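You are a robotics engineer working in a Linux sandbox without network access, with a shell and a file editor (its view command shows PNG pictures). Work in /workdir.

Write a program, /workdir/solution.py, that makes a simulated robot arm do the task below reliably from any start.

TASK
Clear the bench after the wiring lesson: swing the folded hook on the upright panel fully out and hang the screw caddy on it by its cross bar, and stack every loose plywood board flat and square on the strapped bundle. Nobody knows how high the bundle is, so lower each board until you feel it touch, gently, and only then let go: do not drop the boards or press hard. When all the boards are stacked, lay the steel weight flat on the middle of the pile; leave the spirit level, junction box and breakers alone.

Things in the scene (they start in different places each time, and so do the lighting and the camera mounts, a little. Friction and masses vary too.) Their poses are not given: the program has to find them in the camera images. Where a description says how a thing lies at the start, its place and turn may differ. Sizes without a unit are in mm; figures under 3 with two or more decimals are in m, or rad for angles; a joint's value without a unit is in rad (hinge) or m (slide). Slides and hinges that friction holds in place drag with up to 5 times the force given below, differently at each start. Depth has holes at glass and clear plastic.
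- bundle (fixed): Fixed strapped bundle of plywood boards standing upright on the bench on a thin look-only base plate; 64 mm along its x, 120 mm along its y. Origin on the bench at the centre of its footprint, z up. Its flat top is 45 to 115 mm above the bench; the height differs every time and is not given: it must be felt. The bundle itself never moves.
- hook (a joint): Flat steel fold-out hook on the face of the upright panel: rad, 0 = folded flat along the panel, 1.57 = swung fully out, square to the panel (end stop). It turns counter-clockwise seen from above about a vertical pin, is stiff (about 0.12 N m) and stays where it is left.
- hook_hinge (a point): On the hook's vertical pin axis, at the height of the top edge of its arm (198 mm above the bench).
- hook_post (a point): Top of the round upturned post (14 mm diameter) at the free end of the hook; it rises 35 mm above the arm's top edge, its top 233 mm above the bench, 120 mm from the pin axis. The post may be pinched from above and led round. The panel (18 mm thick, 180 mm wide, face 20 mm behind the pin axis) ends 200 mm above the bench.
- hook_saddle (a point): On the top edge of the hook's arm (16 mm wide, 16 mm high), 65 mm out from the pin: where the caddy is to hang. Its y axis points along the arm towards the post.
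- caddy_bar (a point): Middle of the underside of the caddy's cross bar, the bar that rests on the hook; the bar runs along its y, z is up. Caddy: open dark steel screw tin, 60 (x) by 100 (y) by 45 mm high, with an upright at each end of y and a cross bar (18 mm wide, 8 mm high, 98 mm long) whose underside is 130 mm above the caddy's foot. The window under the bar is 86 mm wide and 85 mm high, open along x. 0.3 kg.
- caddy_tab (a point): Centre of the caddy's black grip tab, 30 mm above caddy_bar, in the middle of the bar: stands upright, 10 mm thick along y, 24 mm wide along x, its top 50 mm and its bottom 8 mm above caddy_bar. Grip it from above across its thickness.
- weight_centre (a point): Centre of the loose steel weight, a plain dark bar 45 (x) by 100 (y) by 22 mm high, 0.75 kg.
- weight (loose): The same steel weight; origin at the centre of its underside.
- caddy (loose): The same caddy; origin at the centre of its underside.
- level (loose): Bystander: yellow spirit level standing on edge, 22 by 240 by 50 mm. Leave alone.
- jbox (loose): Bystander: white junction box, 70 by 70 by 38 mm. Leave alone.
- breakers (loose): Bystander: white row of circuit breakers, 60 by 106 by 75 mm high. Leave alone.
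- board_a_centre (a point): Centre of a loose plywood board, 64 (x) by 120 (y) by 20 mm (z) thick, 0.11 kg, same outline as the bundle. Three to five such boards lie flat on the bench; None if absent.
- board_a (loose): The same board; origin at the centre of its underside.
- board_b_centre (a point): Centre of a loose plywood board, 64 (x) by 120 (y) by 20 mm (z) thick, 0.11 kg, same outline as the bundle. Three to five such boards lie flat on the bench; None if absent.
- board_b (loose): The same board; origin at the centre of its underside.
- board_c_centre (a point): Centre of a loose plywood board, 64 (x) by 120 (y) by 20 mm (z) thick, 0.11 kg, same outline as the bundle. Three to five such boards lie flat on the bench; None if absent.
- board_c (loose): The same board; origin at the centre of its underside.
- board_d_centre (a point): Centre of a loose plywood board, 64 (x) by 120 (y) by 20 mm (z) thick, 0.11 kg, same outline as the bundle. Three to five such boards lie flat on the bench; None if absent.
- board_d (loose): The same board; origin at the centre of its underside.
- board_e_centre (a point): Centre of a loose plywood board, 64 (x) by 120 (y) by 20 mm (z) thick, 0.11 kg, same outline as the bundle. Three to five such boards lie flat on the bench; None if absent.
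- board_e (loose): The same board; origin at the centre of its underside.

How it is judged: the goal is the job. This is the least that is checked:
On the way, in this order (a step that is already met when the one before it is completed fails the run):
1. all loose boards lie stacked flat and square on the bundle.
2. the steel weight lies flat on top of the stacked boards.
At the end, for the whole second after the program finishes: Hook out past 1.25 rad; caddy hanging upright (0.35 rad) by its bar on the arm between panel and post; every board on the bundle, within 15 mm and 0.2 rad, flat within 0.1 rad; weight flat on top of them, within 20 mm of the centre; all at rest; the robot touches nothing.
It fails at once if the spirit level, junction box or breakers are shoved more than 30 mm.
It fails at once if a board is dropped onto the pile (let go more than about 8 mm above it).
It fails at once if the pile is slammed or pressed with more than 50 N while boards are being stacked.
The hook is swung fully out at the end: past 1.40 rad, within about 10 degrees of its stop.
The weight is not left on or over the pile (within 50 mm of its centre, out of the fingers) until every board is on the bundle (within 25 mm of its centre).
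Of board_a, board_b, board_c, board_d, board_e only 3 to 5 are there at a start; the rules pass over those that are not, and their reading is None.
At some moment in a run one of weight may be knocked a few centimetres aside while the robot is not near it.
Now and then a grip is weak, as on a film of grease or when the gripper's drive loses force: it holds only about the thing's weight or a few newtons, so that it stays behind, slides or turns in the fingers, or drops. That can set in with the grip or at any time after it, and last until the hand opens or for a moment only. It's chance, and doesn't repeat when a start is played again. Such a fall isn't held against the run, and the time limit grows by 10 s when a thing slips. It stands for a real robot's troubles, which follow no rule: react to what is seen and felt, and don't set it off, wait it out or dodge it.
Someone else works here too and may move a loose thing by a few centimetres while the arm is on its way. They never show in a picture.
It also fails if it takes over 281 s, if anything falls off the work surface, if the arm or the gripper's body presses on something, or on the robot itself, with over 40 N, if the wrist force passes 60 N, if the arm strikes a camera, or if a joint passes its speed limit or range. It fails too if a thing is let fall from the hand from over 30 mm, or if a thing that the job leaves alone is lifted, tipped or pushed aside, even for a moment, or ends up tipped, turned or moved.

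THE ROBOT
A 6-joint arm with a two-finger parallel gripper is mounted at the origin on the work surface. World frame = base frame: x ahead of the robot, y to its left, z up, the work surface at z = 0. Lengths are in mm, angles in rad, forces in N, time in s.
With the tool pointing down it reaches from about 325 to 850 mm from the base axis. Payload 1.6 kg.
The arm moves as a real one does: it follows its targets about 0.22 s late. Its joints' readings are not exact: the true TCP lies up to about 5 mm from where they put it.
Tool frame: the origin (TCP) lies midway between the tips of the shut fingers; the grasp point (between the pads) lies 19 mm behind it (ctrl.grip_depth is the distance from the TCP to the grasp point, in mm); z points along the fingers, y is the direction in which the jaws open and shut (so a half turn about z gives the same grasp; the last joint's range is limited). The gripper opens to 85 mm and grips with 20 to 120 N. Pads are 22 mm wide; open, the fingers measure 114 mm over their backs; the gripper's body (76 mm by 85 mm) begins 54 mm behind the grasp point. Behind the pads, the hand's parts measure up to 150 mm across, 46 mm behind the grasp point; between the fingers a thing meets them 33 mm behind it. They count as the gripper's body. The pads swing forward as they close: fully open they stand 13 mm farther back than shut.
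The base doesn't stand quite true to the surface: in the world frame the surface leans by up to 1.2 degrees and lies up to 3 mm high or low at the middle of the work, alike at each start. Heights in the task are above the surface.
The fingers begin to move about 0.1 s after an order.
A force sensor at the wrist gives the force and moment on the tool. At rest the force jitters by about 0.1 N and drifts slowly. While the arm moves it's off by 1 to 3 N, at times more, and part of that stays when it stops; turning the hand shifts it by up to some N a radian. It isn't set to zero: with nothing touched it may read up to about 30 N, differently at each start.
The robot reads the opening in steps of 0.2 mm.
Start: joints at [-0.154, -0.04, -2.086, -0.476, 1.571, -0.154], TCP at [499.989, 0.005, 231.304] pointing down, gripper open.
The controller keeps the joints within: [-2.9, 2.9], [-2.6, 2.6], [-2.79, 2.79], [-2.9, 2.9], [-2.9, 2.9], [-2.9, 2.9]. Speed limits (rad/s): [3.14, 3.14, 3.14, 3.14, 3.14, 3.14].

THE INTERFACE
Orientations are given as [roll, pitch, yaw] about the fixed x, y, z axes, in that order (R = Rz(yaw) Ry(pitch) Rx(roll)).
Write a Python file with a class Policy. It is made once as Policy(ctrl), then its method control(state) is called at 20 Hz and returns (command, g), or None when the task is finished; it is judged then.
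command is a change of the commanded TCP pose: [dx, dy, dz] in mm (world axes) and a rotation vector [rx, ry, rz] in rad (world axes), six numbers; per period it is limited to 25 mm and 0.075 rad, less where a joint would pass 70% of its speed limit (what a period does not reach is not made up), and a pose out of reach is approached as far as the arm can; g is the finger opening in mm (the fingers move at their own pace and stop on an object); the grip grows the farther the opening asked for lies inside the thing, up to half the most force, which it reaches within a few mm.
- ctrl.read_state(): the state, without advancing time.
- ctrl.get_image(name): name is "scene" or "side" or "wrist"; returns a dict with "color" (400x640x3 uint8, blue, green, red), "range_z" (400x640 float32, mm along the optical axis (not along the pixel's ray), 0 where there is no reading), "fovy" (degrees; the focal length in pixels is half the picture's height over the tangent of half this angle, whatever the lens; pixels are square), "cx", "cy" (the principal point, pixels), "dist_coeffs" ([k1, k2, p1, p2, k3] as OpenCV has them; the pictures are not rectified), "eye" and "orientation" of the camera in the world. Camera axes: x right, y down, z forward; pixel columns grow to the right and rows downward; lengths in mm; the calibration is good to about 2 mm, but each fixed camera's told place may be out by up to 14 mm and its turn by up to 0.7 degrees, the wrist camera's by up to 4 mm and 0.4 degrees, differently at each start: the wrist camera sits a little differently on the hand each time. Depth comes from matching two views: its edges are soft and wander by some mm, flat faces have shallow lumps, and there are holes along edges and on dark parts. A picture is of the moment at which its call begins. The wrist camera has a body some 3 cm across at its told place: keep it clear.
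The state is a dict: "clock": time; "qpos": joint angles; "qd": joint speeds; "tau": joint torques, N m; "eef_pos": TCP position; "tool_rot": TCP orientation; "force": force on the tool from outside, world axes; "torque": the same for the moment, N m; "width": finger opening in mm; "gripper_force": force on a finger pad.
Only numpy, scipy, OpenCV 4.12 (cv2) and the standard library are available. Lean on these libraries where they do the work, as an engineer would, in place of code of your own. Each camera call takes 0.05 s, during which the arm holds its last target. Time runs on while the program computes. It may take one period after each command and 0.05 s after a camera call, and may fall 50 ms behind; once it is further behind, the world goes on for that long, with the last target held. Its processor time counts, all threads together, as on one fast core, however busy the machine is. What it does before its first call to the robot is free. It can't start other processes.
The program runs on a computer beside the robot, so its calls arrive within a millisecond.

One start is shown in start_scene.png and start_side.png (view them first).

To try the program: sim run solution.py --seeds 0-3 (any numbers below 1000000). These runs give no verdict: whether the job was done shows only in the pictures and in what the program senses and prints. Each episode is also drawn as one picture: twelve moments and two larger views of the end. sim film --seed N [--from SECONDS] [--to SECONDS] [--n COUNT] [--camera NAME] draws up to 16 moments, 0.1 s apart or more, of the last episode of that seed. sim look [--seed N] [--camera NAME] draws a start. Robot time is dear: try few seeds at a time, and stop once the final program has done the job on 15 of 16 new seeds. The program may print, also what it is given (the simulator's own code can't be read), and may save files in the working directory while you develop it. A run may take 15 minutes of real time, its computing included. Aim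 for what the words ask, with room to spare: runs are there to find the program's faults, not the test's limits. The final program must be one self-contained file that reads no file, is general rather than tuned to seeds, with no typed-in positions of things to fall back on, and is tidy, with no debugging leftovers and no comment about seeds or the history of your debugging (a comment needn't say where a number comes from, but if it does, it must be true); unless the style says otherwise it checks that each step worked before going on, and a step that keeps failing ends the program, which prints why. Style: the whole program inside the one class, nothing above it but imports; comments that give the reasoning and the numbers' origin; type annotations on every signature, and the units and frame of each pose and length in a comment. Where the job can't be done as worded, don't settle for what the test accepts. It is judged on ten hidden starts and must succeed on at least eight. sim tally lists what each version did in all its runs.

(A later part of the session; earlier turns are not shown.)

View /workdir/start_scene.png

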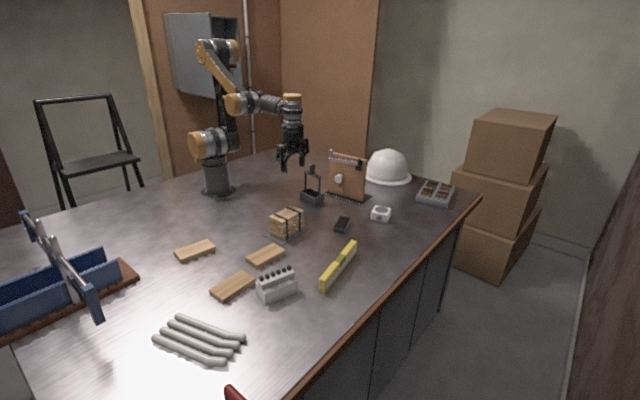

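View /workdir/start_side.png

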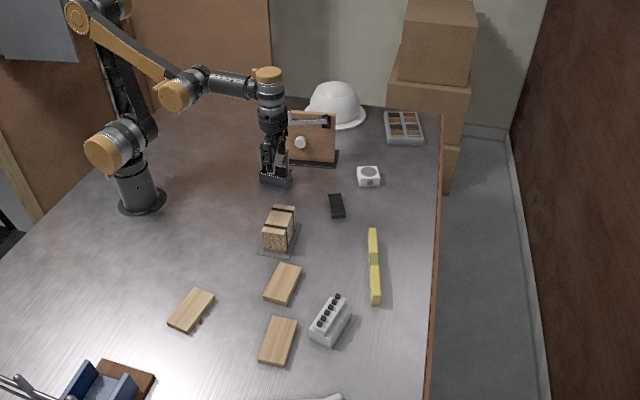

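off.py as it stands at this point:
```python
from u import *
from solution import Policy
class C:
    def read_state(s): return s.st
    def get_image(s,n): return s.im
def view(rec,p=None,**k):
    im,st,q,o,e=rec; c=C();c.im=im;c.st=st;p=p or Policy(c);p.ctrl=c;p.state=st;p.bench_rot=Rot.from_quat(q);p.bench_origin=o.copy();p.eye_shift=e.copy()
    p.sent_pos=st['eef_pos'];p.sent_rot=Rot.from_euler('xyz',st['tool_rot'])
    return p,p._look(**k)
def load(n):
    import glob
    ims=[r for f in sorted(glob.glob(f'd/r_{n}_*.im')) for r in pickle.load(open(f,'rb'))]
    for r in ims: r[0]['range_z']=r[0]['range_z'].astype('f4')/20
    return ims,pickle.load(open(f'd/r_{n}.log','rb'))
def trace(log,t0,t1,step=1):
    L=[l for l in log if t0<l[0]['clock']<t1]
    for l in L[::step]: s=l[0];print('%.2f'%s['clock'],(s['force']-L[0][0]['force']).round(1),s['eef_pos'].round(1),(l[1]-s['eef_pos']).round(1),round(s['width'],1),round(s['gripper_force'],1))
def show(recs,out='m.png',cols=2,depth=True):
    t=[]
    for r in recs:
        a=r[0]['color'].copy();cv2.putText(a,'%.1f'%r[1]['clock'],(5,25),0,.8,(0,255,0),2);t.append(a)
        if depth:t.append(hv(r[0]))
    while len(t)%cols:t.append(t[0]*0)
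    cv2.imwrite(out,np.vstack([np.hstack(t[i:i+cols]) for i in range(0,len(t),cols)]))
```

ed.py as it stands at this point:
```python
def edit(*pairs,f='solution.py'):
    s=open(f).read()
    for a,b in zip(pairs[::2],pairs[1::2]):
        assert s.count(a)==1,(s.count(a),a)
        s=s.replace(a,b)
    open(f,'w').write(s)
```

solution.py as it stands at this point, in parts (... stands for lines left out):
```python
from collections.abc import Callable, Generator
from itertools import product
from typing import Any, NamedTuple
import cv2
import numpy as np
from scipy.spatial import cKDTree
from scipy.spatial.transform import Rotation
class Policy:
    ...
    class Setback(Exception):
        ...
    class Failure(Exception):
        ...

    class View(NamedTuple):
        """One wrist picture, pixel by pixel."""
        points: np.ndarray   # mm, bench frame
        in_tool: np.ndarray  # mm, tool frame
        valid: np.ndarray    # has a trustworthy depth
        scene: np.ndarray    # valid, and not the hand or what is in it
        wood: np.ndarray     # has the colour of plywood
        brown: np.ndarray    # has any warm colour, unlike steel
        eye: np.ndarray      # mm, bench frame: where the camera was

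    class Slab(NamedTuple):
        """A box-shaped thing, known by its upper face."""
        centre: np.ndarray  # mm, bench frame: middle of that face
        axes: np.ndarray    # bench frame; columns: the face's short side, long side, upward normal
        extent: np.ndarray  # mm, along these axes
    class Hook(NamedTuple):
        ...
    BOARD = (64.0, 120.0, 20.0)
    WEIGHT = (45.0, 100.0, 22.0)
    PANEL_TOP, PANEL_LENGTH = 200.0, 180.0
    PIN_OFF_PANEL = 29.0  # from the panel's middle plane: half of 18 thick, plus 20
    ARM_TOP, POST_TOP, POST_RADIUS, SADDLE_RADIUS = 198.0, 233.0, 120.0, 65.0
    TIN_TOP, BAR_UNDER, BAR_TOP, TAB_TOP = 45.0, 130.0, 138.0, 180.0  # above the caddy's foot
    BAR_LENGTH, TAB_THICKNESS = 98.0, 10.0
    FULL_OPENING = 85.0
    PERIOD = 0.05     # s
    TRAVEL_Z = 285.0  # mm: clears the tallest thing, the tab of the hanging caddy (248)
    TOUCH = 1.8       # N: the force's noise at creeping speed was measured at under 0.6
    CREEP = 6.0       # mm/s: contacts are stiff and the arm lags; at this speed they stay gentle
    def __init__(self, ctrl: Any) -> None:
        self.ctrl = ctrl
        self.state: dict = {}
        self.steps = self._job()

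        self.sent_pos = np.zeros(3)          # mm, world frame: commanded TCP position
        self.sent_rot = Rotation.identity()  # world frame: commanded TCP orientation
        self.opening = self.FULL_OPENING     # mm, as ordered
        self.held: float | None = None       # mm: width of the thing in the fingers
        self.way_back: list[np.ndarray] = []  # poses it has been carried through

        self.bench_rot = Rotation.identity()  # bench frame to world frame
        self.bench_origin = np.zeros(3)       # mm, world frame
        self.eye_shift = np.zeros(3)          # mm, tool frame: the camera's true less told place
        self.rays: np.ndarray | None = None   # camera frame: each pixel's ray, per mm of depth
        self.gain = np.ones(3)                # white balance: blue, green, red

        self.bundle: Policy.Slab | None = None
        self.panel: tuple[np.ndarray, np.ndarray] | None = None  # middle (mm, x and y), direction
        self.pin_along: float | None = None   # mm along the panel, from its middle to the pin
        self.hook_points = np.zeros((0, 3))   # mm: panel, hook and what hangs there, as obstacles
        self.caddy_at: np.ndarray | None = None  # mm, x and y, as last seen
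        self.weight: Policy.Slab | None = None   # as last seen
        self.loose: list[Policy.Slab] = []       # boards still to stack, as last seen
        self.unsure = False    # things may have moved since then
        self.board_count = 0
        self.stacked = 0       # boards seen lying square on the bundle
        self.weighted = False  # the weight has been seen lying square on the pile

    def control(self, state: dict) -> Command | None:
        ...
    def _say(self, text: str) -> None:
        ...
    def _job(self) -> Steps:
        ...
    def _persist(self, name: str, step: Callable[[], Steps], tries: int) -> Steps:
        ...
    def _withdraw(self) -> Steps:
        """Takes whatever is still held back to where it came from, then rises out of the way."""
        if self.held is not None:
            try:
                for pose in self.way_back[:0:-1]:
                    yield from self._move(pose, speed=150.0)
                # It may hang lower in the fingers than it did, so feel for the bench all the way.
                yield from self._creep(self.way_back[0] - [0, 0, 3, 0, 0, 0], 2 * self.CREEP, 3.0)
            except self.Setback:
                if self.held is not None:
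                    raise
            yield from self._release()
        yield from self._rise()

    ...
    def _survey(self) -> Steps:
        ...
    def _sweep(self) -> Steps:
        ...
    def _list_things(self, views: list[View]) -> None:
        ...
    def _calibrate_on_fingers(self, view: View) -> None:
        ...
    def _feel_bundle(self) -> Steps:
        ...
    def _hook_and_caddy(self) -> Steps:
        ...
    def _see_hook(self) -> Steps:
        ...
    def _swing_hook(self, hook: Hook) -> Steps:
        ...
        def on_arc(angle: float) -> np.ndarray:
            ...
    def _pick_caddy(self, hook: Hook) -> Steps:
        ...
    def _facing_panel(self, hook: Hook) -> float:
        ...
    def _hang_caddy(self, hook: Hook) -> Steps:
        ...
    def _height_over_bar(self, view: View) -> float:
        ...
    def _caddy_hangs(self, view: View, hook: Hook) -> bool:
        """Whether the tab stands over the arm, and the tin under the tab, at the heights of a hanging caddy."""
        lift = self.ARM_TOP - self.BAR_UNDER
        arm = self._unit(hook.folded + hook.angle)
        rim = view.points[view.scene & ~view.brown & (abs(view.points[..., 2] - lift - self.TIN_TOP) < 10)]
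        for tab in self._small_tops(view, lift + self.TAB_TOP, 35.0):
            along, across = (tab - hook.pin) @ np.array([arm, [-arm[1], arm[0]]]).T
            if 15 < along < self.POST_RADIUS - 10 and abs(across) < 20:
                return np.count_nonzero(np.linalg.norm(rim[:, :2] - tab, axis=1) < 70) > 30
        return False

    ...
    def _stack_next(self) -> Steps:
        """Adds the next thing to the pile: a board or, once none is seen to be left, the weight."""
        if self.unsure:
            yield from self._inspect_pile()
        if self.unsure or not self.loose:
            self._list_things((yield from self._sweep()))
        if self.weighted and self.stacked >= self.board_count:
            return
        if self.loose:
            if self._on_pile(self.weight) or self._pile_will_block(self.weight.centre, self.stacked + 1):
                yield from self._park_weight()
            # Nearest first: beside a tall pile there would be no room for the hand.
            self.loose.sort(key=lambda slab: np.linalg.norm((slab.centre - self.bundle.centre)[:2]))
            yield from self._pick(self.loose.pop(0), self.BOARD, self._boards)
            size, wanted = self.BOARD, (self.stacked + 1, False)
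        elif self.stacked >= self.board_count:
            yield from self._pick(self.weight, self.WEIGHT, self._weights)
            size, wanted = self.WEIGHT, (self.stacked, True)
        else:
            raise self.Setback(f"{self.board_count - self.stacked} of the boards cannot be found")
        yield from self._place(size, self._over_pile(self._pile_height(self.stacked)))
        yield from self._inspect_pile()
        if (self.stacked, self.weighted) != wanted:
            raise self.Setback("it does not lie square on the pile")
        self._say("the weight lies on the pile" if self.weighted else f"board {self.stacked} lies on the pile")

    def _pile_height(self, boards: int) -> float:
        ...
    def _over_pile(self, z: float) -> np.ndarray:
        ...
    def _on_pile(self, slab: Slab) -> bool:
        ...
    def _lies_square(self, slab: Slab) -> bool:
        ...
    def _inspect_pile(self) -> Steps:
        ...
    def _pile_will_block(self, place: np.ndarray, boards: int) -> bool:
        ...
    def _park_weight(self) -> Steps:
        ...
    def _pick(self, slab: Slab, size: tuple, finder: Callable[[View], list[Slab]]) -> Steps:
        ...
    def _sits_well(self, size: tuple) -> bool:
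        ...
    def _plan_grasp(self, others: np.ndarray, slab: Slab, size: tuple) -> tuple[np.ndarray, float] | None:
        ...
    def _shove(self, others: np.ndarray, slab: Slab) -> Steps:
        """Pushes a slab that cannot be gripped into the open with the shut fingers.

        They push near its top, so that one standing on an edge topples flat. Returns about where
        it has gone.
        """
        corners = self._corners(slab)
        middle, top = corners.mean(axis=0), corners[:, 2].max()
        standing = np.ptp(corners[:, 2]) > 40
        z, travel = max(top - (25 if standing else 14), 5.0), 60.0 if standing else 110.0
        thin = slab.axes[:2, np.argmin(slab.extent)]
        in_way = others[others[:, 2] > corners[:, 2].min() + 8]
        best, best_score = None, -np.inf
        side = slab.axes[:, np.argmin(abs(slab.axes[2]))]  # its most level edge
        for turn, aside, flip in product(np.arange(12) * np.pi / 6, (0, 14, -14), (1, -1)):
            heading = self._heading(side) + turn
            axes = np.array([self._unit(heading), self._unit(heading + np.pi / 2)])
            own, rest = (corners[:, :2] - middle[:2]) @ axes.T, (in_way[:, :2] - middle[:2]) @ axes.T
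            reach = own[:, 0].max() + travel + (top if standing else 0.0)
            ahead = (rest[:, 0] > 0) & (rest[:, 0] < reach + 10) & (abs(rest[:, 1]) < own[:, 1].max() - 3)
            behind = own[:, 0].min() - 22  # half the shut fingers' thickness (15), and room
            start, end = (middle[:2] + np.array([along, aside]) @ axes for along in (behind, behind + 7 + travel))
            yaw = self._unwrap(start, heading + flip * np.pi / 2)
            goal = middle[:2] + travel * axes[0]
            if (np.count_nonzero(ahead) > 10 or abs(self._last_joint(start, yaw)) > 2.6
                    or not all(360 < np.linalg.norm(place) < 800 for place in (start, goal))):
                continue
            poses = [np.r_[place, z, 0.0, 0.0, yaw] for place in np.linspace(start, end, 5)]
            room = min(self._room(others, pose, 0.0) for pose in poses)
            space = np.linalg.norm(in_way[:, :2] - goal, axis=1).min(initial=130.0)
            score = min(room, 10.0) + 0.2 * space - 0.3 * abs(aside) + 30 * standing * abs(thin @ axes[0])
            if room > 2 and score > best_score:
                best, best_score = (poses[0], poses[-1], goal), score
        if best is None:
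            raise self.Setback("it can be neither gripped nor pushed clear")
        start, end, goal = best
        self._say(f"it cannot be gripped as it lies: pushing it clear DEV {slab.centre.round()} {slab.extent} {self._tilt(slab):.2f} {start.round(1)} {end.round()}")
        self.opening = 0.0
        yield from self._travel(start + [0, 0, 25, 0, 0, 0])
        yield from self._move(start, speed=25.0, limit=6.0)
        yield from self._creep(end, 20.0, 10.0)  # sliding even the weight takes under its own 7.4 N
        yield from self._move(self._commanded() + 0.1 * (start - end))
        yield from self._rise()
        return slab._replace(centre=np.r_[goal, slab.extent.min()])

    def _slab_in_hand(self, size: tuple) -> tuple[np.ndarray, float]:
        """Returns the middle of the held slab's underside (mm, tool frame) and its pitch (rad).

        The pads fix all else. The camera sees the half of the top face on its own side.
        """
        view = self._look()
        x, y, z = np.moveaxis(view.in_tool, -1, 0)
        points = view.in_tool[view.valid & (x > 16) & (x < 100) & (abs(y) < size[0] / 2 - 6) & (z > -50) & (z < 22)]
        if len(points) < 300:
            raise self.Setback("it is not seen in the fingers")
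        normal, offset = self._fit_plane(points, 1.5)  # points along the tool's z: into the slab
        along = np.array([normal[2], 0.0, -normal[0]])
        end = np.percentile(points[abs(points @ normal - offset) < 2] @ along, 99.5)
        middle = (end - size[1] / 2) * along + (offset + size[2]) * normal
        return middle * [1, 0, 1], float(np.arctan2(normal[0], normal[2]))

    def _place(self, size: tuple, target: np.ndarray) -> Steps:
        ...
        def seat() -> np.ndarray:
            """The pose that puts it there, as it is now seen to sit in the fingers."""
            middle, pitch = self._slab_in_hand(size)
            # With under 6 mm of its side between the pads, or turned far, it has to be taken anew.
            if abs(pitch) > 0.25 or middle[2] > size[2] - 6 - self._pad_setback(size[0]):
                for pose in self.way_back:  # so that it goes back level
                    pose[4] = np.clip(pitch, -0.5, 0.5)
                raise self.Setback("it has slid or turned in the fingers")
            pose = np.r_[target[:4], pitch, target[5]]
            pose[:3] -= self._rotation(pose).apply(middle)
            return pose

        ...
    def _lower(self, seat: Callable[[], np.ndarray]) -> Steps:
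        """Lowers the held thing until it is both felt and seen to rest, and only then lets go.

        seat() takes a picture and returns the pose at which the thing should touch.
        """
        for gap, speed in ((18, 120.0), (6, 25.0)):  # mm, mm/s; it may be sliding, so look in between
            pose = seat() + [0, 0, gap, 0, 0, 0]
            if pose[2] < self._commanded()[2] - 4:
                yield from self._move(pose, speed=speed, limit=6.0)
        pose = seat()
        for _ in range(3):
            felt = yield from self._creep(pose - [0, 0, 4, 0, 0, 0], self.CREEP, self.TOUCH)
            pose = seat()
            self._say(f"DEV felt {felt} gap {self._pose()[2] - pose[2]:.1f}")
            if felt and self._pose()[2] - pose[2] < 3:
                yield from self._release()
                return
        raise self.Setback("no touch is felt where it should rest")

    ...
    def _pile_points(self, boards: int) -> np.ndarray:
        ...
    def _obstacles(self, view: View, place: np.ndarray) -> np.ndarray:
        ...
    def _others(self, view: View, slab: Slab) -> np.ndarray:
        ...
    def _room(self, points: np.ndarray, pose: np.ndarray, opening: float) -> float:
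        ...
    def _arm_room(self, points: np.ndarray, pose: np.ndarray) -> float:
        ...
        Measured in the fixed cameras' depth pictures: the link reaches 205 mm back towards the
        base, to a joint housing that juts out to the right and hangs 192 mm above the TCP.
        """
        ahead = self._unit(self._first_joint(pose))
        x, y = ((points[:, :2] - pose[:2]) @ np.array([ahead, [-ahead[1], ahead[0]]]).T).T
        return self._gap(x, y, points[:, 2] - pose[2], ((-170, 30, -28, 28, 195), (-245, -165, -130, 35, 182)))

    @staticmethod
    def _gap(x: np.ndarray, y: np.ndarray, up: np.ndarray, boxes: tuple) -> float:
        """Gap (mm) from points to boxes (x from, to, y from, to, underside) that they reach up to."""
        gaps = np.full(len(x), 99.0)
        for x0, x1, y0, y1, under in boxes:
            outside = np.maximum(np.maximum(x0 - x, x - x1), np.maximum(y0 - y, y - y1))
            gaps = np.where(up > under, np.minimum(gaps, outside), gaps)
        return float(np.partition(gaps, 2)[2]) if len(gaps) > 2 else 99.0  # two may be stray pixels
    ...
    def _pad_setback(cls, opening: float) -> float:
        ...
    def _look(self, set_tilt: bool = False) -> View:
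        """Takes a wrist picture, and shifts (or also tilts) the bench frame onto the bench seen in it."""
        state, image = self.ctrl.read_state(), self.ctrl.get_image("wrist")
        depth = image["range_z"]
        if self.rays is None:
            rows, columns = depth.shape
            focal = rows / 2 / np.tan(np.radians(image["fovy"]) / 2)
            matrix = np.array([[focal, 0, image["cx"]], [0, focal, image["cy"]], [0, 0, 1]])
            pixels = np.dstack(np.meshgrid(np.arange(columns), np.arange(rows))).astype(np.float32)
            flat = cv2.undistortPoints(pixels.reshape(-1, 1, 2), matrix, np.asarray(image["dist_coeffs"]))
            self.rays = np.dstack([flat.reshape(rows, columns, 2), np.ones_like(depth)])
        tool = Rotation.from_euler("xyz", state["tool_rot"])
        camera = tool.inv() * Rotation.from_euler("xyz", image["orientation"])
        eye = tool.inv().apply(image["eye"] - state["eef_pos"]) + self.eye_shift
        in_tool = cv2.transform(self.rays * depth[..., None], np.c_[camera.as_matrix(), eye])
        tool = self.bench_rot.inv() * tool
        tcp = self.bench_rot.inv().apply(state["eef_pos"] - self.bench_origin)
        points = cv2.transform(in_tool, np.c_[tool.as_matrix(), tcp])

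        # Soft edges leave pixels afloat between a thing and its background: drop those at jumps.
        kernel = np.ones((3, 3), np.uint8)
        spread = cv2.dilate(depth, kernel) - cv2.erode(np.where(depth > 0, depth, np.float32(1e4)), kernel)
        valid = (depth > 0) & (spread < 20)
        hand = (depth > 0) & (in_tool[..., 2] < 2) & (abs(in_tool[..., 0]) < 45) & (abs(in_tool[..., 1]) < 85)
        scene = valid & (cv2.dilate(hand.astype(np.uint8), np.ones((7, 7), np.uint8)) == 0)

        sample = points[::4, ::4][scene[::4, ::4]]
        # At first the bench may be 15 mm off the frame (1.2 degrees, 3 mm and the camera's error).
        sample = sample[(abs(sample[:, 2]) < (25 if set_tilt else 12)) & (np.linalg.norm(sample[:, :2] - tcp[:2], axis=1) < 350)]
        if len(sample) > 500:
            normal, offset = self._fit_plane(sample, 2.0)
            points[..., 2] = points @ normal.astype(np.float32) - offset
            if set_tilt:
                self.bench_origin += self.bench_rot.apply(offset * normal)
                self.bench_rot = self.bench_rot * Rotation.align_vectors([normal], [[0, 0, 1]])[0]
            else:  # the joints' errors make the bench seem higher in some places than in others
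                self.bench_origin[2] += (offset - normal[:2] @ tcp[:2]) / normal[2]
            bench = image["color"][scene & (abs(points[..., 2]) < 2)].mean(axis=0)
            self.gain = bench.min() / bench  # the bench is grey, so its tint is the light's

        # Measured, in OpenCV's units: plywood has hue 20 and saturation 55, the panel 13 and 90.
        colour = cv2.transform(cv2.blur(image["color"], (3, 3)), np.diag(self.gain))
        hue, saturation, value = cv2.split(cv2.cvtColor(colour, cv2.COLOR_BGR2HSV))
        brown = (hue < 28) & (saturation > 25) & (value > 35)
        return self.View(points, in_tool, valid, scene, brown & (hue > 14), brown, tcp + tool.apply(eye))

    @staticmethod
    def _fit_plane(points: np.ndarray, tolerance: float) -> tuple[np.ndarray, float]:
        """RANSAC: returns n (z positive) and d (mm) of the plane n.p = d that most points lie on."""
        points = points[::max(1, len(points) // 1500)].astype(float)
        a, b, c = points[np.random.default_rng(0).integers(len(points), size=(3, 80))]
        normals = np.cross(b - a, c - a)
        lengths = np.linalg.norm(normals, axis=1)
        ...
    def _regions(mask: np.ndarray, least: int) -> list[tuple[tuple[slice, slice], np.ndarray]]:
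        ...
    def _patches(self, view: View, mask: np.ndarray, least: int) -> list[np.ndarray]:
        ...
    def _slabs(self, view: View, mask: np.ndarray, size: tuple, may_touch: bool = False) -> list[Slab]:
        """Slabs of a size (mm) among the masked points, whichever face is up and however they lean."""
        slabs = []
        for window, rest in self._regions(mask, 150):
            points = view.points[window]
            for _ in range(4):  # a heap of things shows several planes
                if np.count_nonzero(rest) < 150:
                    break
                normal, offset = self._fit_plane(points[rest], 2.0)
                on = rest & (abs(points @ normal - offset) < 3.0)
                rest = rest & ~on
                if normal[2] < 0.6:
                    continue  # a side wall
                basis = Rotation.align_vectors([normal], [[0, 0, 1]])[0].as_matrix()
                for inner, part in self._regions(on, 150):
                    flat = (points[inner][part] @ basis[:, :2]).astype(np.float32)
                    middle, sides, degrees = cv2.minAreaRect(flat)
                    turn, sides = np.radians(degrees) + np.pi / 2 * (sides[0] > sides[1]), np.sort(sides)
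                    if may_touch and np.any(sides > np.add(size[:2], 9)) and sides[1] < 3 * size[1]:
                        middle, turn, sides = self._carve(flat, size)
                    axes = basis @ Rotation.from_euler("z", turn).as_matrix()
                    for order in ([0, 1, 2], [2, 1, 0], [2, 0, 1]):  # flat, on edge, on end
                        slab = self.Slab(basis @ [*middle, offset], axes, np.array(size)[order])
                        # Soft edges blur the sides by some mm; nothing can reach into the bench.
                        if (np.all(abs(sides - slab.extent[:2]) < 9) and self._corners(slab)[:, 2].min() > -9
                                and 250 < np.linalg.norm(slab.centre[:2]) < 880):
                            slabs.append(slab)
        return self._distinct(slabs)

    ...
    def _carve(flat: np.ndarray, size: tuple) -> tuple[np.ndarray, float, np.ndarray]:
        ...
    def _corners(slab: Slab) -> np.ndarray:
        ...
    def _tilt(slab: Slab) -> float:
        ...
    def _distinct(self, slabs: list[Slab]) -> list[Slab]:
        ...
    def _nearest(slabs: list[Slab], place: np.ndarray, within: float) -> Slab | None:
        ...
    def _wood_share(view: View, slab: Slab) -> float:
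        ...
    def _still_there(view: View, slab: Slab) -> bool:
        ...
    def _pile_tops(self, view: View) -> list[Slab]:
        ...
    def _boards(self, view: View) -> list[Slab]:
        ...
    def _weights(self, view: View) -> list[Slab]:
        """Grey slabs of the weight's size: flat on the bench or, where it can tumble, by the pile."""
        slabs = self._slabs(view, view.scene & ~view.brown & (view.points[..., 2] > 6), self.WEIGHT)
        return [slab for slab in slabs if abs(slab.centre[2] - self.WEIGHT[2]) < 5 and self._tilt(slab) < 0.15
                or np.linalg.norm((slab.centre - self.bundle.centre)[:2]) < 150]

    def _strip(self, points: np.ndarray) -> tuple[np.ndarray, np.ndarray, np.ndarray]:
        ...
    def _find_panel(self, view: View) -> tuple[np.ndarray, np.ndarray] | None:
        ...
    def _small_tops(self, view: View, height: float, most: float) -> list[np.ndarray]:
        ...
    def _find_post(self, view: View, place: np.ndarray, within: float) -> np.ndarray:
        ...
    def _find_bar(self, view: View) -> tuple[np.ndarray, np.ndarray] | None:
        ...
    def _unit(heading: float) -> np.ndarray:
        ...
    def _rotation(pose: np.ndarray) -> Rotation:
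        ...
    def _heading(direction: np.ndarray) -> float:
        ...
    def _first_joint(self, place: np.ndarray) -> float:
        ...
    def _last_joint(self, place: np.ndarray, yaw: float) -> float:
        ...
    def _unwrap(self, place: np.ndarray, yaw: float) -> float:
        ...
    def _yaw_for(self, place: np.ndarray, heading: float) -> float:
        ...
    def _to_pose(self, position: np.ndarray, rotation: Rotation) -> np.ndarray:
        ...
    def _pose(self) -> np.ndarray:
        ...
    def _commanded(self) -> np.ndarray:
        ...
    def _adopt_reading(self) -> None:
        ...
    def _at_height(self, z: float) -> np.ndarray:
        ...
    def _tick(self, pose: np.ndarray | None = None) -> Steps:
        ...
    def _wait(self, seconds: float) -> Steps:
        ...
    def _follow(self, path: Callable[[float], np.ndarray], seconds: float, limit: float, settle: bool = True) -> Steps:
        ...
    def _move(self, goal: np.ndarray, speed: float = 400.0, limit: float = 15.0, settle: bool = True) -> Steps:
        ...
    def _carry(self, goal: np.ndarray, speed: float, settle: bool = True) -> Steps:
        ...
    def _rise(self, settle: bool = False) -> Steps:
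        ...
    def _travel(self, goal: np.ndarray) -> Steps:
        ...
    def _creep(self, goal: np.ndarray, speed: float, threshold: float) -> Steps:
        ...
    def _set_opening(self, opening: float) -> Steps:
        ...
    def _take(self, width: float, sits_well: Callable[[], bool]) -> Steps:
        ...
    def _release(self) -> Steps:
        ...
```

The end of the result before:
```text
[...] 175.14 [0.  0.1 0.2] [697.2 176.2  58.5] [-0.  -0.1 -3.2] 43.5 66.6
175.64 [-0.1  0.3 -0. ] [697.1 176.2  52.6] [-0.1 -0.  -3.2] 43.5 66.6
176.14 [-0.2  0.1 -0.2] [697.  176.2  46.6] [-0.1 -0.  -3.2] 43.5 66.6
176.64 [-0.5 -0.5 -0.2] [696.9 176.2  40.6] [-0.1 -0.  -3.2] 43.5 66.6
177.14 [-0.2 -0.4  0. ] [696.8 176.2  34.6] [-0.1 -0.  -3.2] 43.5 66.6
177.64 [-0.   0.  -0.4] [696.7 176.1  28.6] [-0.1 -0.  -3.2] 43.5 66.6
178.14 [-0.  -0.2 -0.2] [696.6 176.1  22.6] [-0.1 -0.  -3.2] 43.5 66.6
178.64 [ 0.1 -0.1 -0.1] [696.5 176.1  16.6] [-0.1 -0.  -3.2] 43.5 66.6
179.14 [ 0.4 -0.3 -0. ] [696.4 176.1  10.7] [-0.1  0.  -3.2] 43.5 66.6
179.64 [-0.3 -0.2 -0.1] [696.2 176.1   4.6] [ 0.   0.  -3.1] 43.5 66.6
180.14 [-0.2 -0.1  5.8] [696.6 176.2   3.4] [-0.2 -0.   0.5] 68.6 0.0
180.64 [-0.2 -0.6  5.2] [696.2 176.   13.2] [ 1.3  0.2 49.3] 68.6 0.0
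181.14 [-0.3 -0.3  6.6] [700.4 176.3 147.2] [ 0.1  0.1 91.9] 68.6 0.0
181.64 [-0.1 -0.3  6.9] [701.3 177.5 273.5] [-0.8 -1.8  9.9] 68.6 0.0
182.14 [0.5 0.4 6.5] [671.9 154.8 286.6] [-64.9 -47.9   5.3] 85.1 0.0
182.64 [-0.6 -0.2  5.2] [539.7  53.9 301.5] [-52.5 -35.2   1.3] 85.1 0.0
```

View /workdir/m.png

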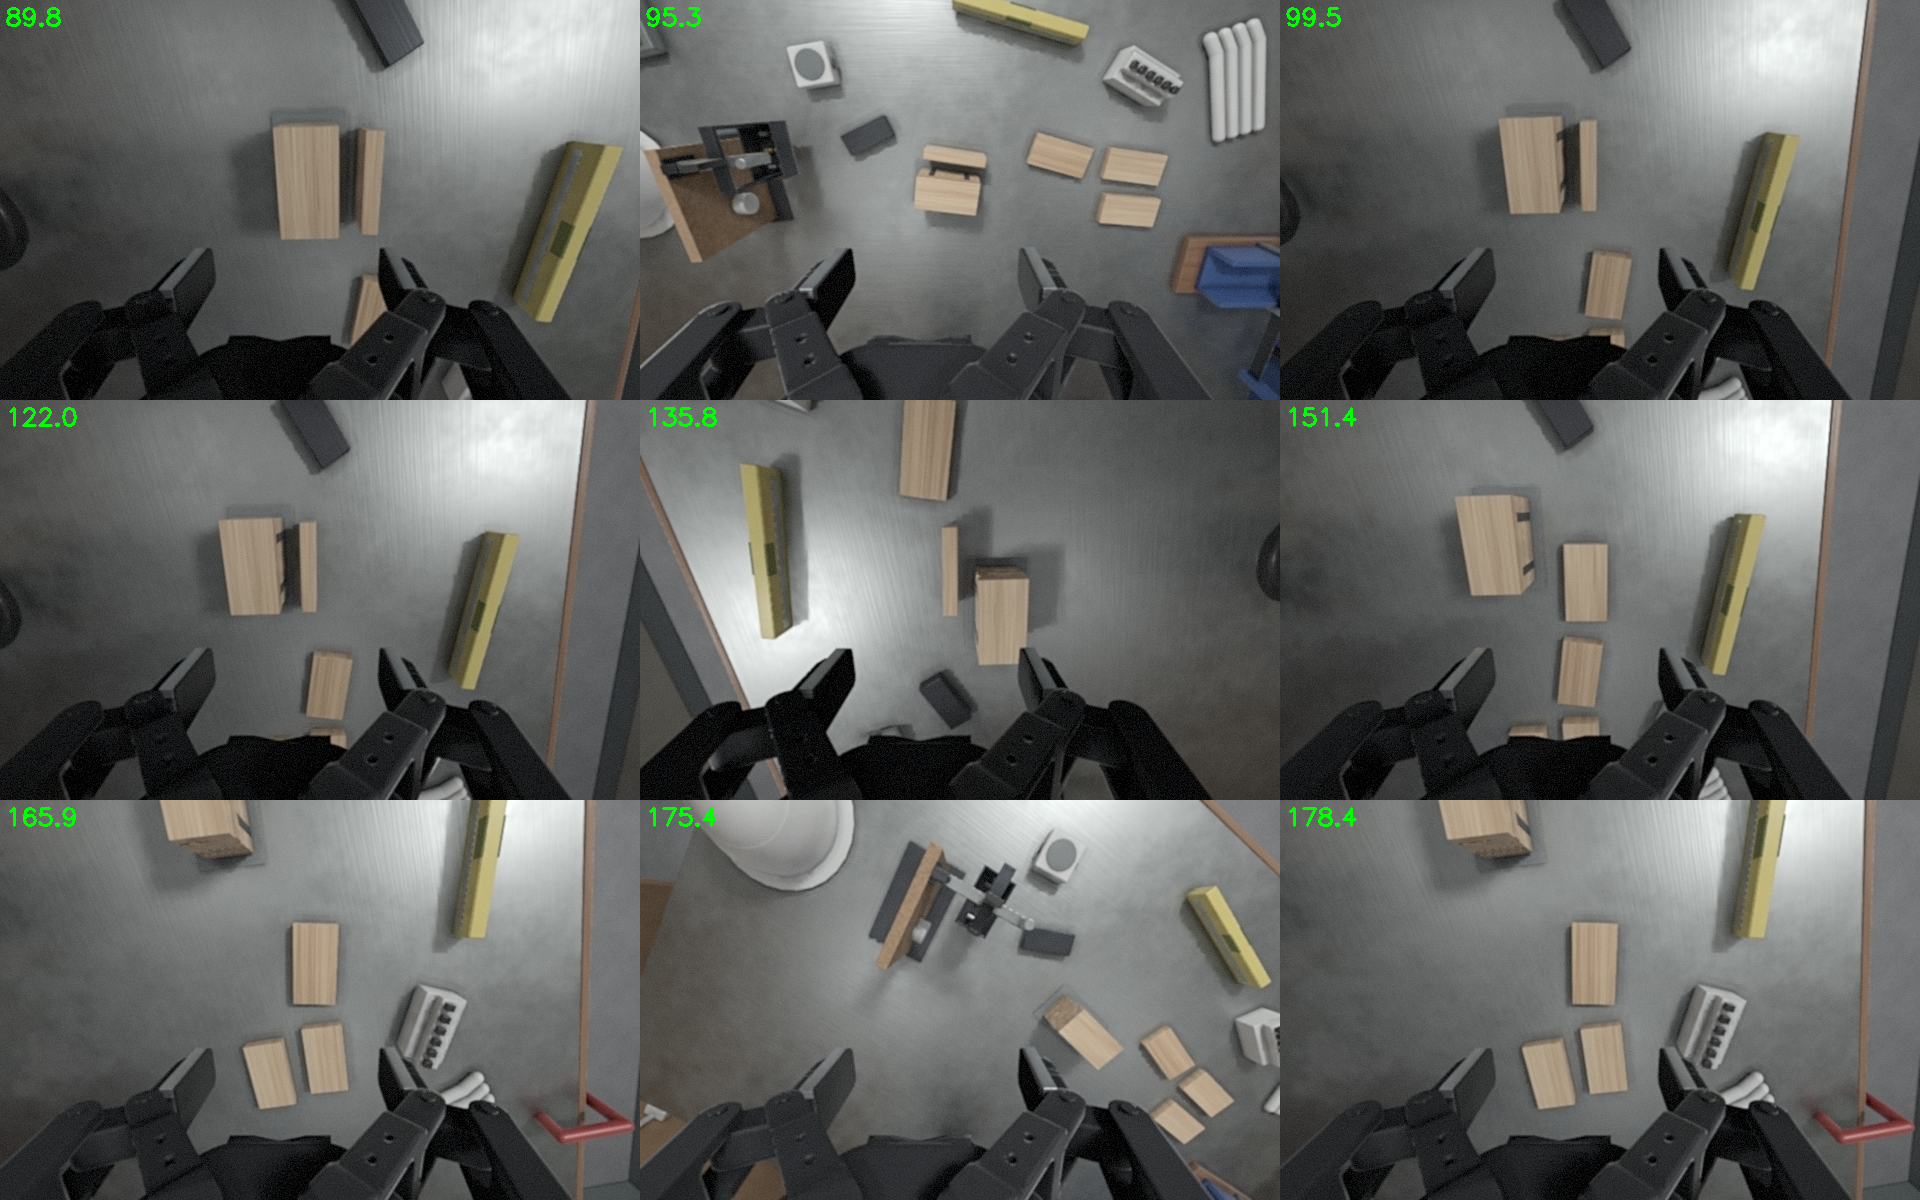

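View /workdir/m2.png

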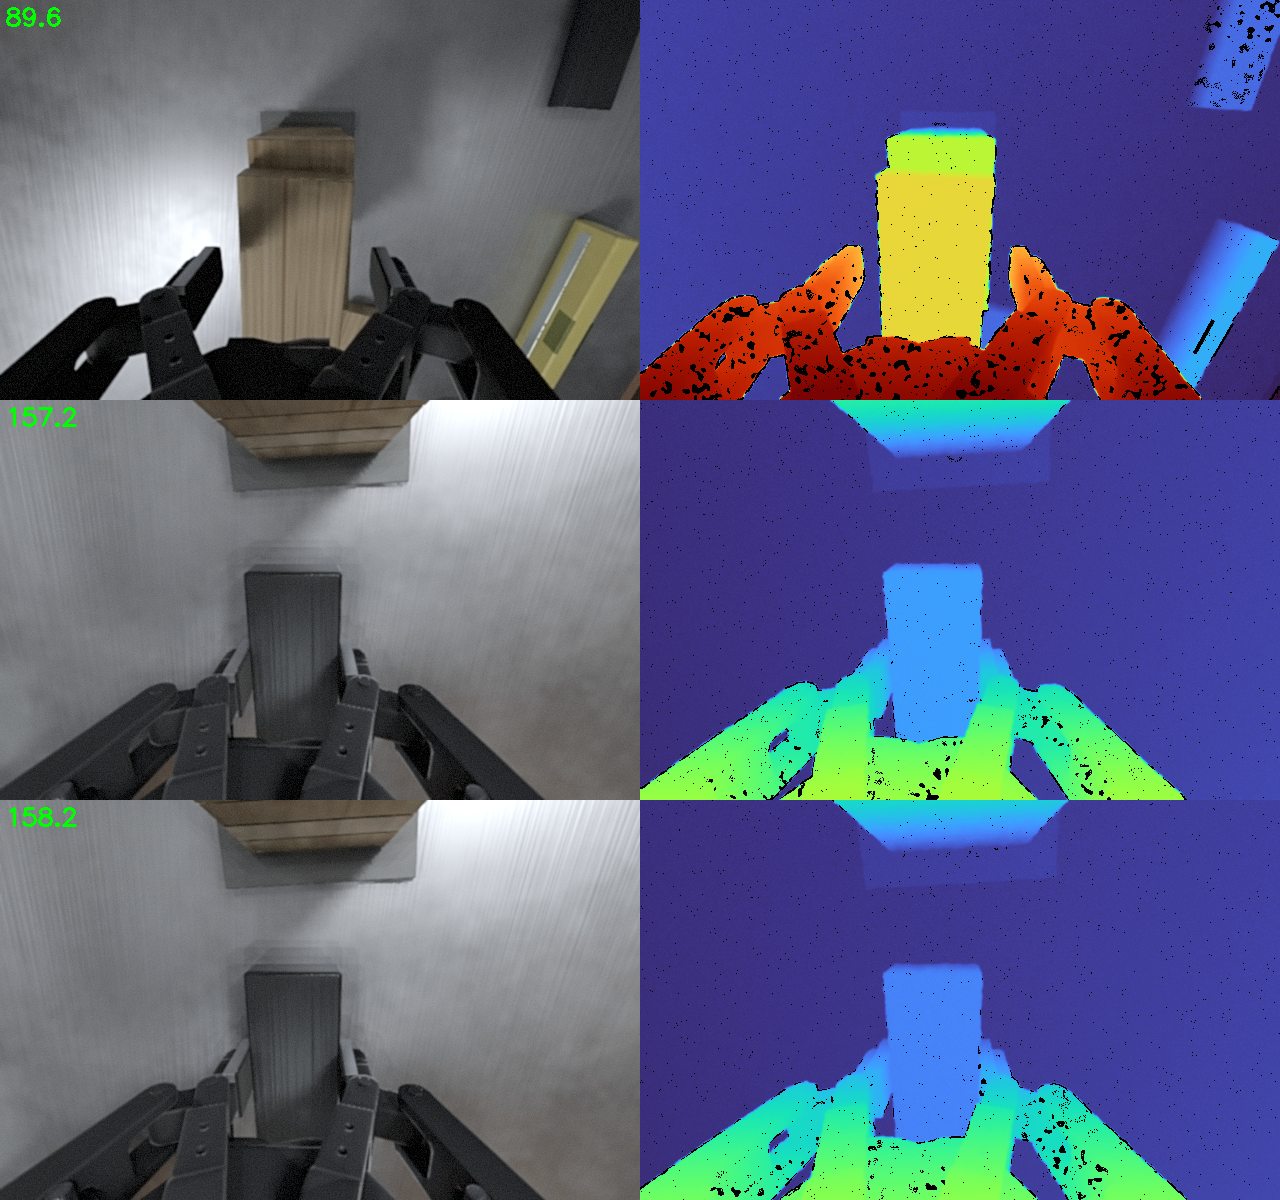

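```bash
cd /workdir; cat > a7.py <<'E'
from off import *
import sys
for n in sys.argv[1:]:
  a,l=load(n);print(n)
  r=a[2];p,v=view(r);hsv=cv2.cvtColor(cv2.transform(cv2.blur(r[0]['color'],(3,3)),np.diag(p.gain)),cv2.COLOR_BGR2HSV);print(p.gain)
  for w,m in p._regions(v.scene&(v.points[...,2]>15)&(v.points[...,2]<55)&(hsv[...,1]>22)&(hsv[...,0]<40),200):
    print('  ',v.points[w][m].mean(0).round(),m.sum(),np.percentile(hsv[w][m],[5,50,95],axis=0).T.astype(int).tolist())
E
python3 a7.py 22466996 22467182 22459181 22488369 22492522
```

```text
22466996
[0.959 1.    0.984]
   [688. -19.  20.] 2118 [[22, 23, 24], [47, 59, 61], [156, 173, 178]]
   [ 804. -122.   44.] 1867 [[23, 24, 35], [47, 89, 102], [117, 170, 177]]
   [ 458. -275.   20.] 1523 [[22, 23, 23], [46, 58, 61], [160, 181, 185]]
   [ 319. -583.   20.] 1481 [[5, 13, 14], [48, 86, 96], [58, 127, 142]]
   [ 446. -124.   20.] 1458 [[22, 22, 23], [37, 53, 56], [172, 187, 190]]
   [487. 435.  35.] 1195 [[14, 15, 16], [76, 91, 100], [65, 83, 94]]
22467182
[0.976 1.    0.972]
   [765. -43.  47.] 2037 [[25, 26, 33], [51, 93, 104], [110, 149, 158]]
   [651. -16.  20.] 2004 [[17, 18, 19], [52, 72, 80], [94, 116, 126]]
   [ 315. -583.   20.] 1524 [[7, 14, 15], [50, 96, 108], [44, 112, 132]]
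   [ 452. -319.   20.] 1505 [[19, 20, 21], [47, 60, 65], [132, 152, 157]]
   [ 442. -163.   20.] 1473 [[18, 19, 19], [47, 67, 72], [124, 145, 150]]
   [509. 471.  35.] 1324 [[15, 16, 17], [78, 92, 99], [64, 75, 83]]
22459181
[0.97  1.    0.977]
   [ 785. -132.   43.] 2277 [[23, 24, 26], [47, 100, 108], [119, 163, 170]]
   [681. -31.  20.] 2099 [[20, 20, 21], [50, 64, 69], [150, 164, 169]]
   [ 599. -350.   20.] 1946 [[20, 21, 22], [48, 61, 65], [142, 159, 164]]
   [ 600. -174.   20.] 1857 [[19, 20, 21], [50, 65, 70], [150, 159, 165]]
   [ 444. -145.   20.] 1479 [[20, 21, 22], [48, 59, 64], [148, 168, 174]]
   [ 316. -580.   20.] 1445 [[7, 13, 14], [49, 88, 99], [51, 101, 113]]
   [ 374. -294.   20.] 1376 [[18, 19, 20], [56, 69, 76], [136, 152, 158]]
   [532. 417.  34.] 1107 [[14, 15, 16], [80, 99, 106], [61, 72, 79]]
22488369
[0.993 0.981 1.   ]
   [ 795. -124.   43.] 2335 [[22, 24, 25], [48, 92, 102], [91, 190, 200]]
   [696.  16.  20.] 2123 [[14, 15, 16], [43, 53, 61], [187, 200, 207]]
   [ 555. -219.   20.] 1770 [[14, 15, 15], [53, 66, 72], [164, 180, 188]]
   [ 532. -376.   20.] 1693 [[14, 15, 16], [47, 61, 64], [168, 182, 189]]
   [ 435. -381.   20.] 1481 [[15, 15, 16], [48, 58, 63], [166, 184, 188]]
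   [ 430. -158.   20.] 1469 [[15, 15, 16], [49, 58, 64], [171, 188, 193]]
   [ 316. -579.   20.] 1388 [[6, 11, 12], [57, 89, 99], [87, 113, 123]]
   [513. 406.  35.] 1132 [[13, 14, 14], [77, 84, 92], [74, 88, 96]]
22492522
[0.961 0.985 1.   ]
   [ 775. -102.   46.] 2296 [[25, 26, 27], [43, 96, 105], [121, 154, 157]]
   [644. -19.  20.] 1953 [[17, 18, 18], [56, 72, 79], [121, 131, 136]]
   [ 567. -350.   20.] 1796 [[18, 19, 20], [43, 60, 67], [137, 150, 155]]
   [ 564. -188.   20.] 1745 [[17, 18, 19], [51, 70, 76], [129, 137, 144]]
   [ 312. -582.   20.] 1504 [[6, 12, 13], [56, 82, 97], [40, 101, 129]]
   [ 414. -344.   20.] 1446 [[17, 18, 18], [40, 65, 71], [114, 147, 157]]
   [ 420. -181.   19.] 1441 [[18, 18, 19], [37, 65, 69], [120, 145, 153]]
   [543. 403.  34.] 1083 [[15, 16, 16], [79, 89, 94], [94, 103, 108]]
```

```bash
cd /workdir; python3 - <<'E'
from ed import edit
s=open('solution.py').read().replace('view.brown','view.wood');open('solution.py','w').write(s)
edit('''        wood: np.ndarray     # has the colour of plywood
        brown: np.ndarray    # has any warm colour, unlike steel
''','''        wood: np.ndarray     # has a warm colour, unlike steel
''',
'''        # Measured, in OpenCV's units: plywood has hue 20 and saturation 55, the panel 13 and 90.
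''','''        # Measured, in OpenCV's units: boards and panel have hues of 13 to 24, saturations over 35.
''',
'''        brown = (hue < 28) & (saturation > 25) & (value > 35)
''','''        wood = (hue < 32) & (saturation > 25) & (value > 35)
''','brown & (hue > 14), brown, tcp','wood, tcp',
'''                                and 250 < np.linalg.norm(slab.centre[:2]) < 880):''','''                                and self._in_work_area(slab.centre)):''',
'''    @staticmethod
    def _carve(''','''    def _in_work_area(self, place: np.ndarray) -> bool:
        """Whether a place (mm) is in the swept sector and about within reach; beyond is workshop clutter."""
        return bool(250 < np.linalg.norm(place[:2]) < 880 and abs(self._heading(place)) < 0.93)

    @staticmethod
    def _carve(''',
'''        if len(points) < 300:
            raise self.Setback("it is not seen in the fingers")
        normal, offset = self._fit_plane(points, 1.5)  # points along the tool's z: into the slab
''','''        by_pads = points[points[:, 0] < 33]  # farther out, the bench or the pile may show
        if len(by_pads) < 200:
            raise self.Setback("it is not seen in the fingers")
        normal, offset = self._fit_plane(by_pads, 1.5)  # the normal points into the slab
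        normal, offset = self._fit_plane(points[abs(points @ normal - offset) < 5], 1.5)
''',
'''                # It may hang lower in the fingers than it did, so feel for the bench all the way.
''','''                # Turned in the fingers, it may hang up to its half length lower than it did.
                yield from self._move(self.way_back[0] + [0, 0, min(self._commanded()[2] - self.way_back[0][2], 60), 0, 0, 0], speed=100.0)
''',
'''            # With under 6 mm of its side between the pads, or turned far, it has to be taken anew.
            if abs(pitch) > 0.25 or middle[2] > size[2] - 6 - self._pad_setback(size[0]):
                for pose in self.way_back:  # so that it goes back level
                    pose[4] = np.clip(pitch, -0.5, 0.5)
                raise self.Setback("it has slid or turned in the fingers")
''','''            # Turned farther, it would leave a corner of the pads sticking out below it.
            if abs(pitch) > 0.5 or middle[2] > size[2]:
                self.way_back[0][4] = np.clip(pitch, -0.5, 0.5)  # so that it goes back nearly level
                raise self.Setback("it has slid or turned in the fingers")
''',
'''            pose = seat() + [0, 0, gap, 0, 0, 0]
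            if pose[2] < self._commanded()[2] - 4:
                yield from self._move(pose, speed=speed, limit=6.0)
''','''            yield from self._move(seat() + [0, 0, gap, 0, 0, 0], speed=speed, limit=7.0)
''',
'''        z, travel = max(top - (25 if standing else 14), 5.0), 60.0 if standing else 110.0
''','''        z = max(top - (25 if standing else 14), 5.0)
''',
'''        for turn, aside, flip in product(np.arange(12) * np.pi / 6, (0, 14, -14), (1, -1)):
''','''        for turn, travel, aside, flip in product(np.arange(12) * np.pi / 6, (110, 70, 40), (0, 14, -14), (1, -1)):
''',
'''            reach = own[:, 0].max() + travel + (top if standing else 0.0)
''','''            topples = standing * abs(thin @ axes[0])  # 1 if pushed across its thickness
            reach = own[:, 0].max() + travel + 0.5 * top * topples
''',
'''            poses = [np.r_[place, z, 0.0, 0.0, yaw] for place in np.linspace(start, end, 5)]
            room = min(self._room(others, pose, 0.0) for pose in poses)
            space = np.linalg.norm(in_way[:, :2] - goal, axis=1).min(initial=130.0)
            score = min(room, 10.0) + 0.2 * space - 0.3 * abs(aside) + 30 * standing * abs(thin @ axes[0])
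            if room > 2 and score > best_score:
                best, best_score = (poses[0], poses[-1], goal), score
''','''            space = np.linalg.norm(in_way[:, :2] - goal, axis=1).min(initial=120.0)
            score = 0.2 * space - 0.3 * abs(aside) + (30 - 0.2 * travel) * topples + 0.02 * travel \\
                - abs(yaw - self._commanded()[5])
            poses = [np.r_[place, z, 0.0, 0.0, yaw] for place in np.linspace(start, end, 5)]
            if score > best_score and all(self._room(others, pose, 0.0) > 3 for pose in poses):
                best, best_score = (poses[0], poses[-1], goal), score
''',
'''        if best is None:
            raise self.Setback("it can be neither''','''        if best is None:
            self.hemmed_in = slab.centre
            raise self.Setback("it can be neither''',
'''        self.unsure = False    # things may have moved since then
''','''        self.hemmed_in: np.ndarray | None = None  # mm: a board to leave until another is gone
        self.unsure = False    # things may have moved since they were seen
''',
'''            yield from self._pick(self.loose.pop(0), self.BOARD, self._boards)
''','''            waits = self.hemmed_in is not None and self._nearest(self.loose[:1], self.hemmed_in, 20.0)
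            self.hemmed_in = None
            yield from self._pick(self.loose.pop(1 if waits and len(self.loose) > 1 else 0), self.BOARD, self._boards)
''')
E
cat > a8.py <<'E'
from off import *
import time
a,l=load('22488369');T=lambda a,t:min(a,key=lambda r:abs(r[1]['clock']-t))
def setup(r,t0):
  p,v=view(T(a,t0));b=p._pile_tops(v)[0];p,v=view(r);p.bundle=b;p.stacked=1;return p,v
for t in (99.5,110.7,122,135.8,165.9,178.4,95.3,93.4):
  p,v=setup(T(a,t),58.5);B=p._boards(v);print(t,[np.r_[s.centre,s.extent].round().tolist() for s in B])
  for s in B:
    if s.extent[0]==20 and t>96:
      t0=time.time()
      try: next(p._shove(p._others(v,s),s))
      except p.Setback as e: print(e)
      print(time.time()-t0)
a,l=load('22492522')
for t in(157.2,158.2): p,v=view(T(a,t));print(p._slab_in_hand(p.WEIGHT))
# carve test on synthetic touching boards
rng=np.random.default_rng(0)
def rect(c,th): q=np.stack(np.meshgrid(np.arange(-32,32,1.5),np.arange(-60,60,1.5)),-1).reshape(-1,2);return q@Rot.from_euler('z',th).as_matrix()[:2,:2].T+c
for A,B in((((0,0),.3),((61.2,19),.3)),(((0,0),0),((30,124),.2)),(((0,0),0),((92,10),1.57))):
  t0=time.time();print(Policy._carve(np.vstack([rect(*A),rect(*B)]).astype('f4'),Policy.BOARD),time.time()-t0)
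E
python3 a8.py
```

```text
99.5 [[556.0, -223.0, 20.0, 64.0, 120.0, 20.0], [560.0, -4.0, 64.0, 20.0, 120.0, 64.0]]
  99.5 s  it cannot be gripped as it lies: pushing it clear DEV [560.  -4.  64.] [ 20. 120.  64.] 0.01 [572.2  77.2  38.9   0.    0.   -0.2] [554. -38.  39.   0.   0.  -0.]
0.04585623741149902
110.7 [[556.0, -223.0, 20.0, 64.0, 120.0, 20.0], [560.0, -4.0, 64.0, 20.0, 120.0, 64.0]]
 110.7 s  it cannot be gripped as it lies: pushing it clear DEV [560.  -4.  64.] [ 20. 120.  64.] 0.01 [521.4 -74.6  38.8   0.    0.   -0.7] [551. -38.  39.   0.   0.  -1.]
0.04612112045288086
122 [[555.0, -222.0, 20.0, 64.0, 120.0, 20.0], [560.0, -5.0, 64.0, 20.0, 120.0, 64.0]]
 122.0 s  it cannot be gripped as it lies: pushing it clear DEV [560.  -5.  64.] [ 20. 120.  64.] 0.01 [572.1  76.2  38.9   0.    0.   -0.2] [560.   0.  39.   0.   0.  -0.]
0.04572486877441406
135.8 [[556.0, -221.0, 20.0, 64.0, 120.0, 20.0], [550.0, -61.0, 64.0, 20.0, 120.0, 64.0]]
 135.8 s  it cannot be gripped as it lies: pushing it clear DEV [550. -61.  64.] [ 20. 120.  64.] 0.01 [493.7 -83.1  38.9   0.    0.   -1.2] [566. -56.  39.   0.   0.  -1.]
0.04444289207458496
165.9 [[559.0, -224.0, 20.0, 64.0, 120.0, 20.0], [536.0, -380.0, 20.0, 64.0, 120.0, 20.0], [438.0, -386.0, 20.0, 64.0, 120.0, 20.0]]
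178.4 [[536.0, -380.0, 20.0, 64.0, 120.0, 20.0], [558.0, -223.0, 20.0, 64.0, 120.0, 20.0], [438.0, -387.0, 20.0, 64.0, 120.0, 20.0]]
95.3 [[531.0, -377.0, 20.0, 64.0, 120.0, 20.0], [433.0, -384.0, 20.0, 64.0, 120.0, 20.0], [555.0, -221.0, 20.0, 64.0, 120.0, 20.0], [559.0, -3.0, 64.0, 20.0, 120.0, 64.0]]
93.4 [[562.0, -8.0, 64.0, 20.0, 120.0, 64.0], [536.0, -378.0, 20.0, 64.0, 120.0, 20.0], [560.0, -222.0, 20.0, 64.0, 120.0, 20.0], [438.0, -385.0, 20.0, 64.0, 120.0, 20.0]]
(array([ 0.323, -0.   ,  1.672]), -0.008021496856917738)
(array([0.221, 0.   , 1.617]), -0.009136699750137443)
(array([62.977, 17.019]), np.float64(0.3141592653589793), array([ 64., 120.])) 0.030753374099731445
(array([ 31.114, 124.046]), np.float64(0.20943951023931956), array([ 64., 120.])) 0.031951904296875
(array([-2., -2.]), np.float64(0.0), array([ 64., 120.])) 0.03131246566772461
```

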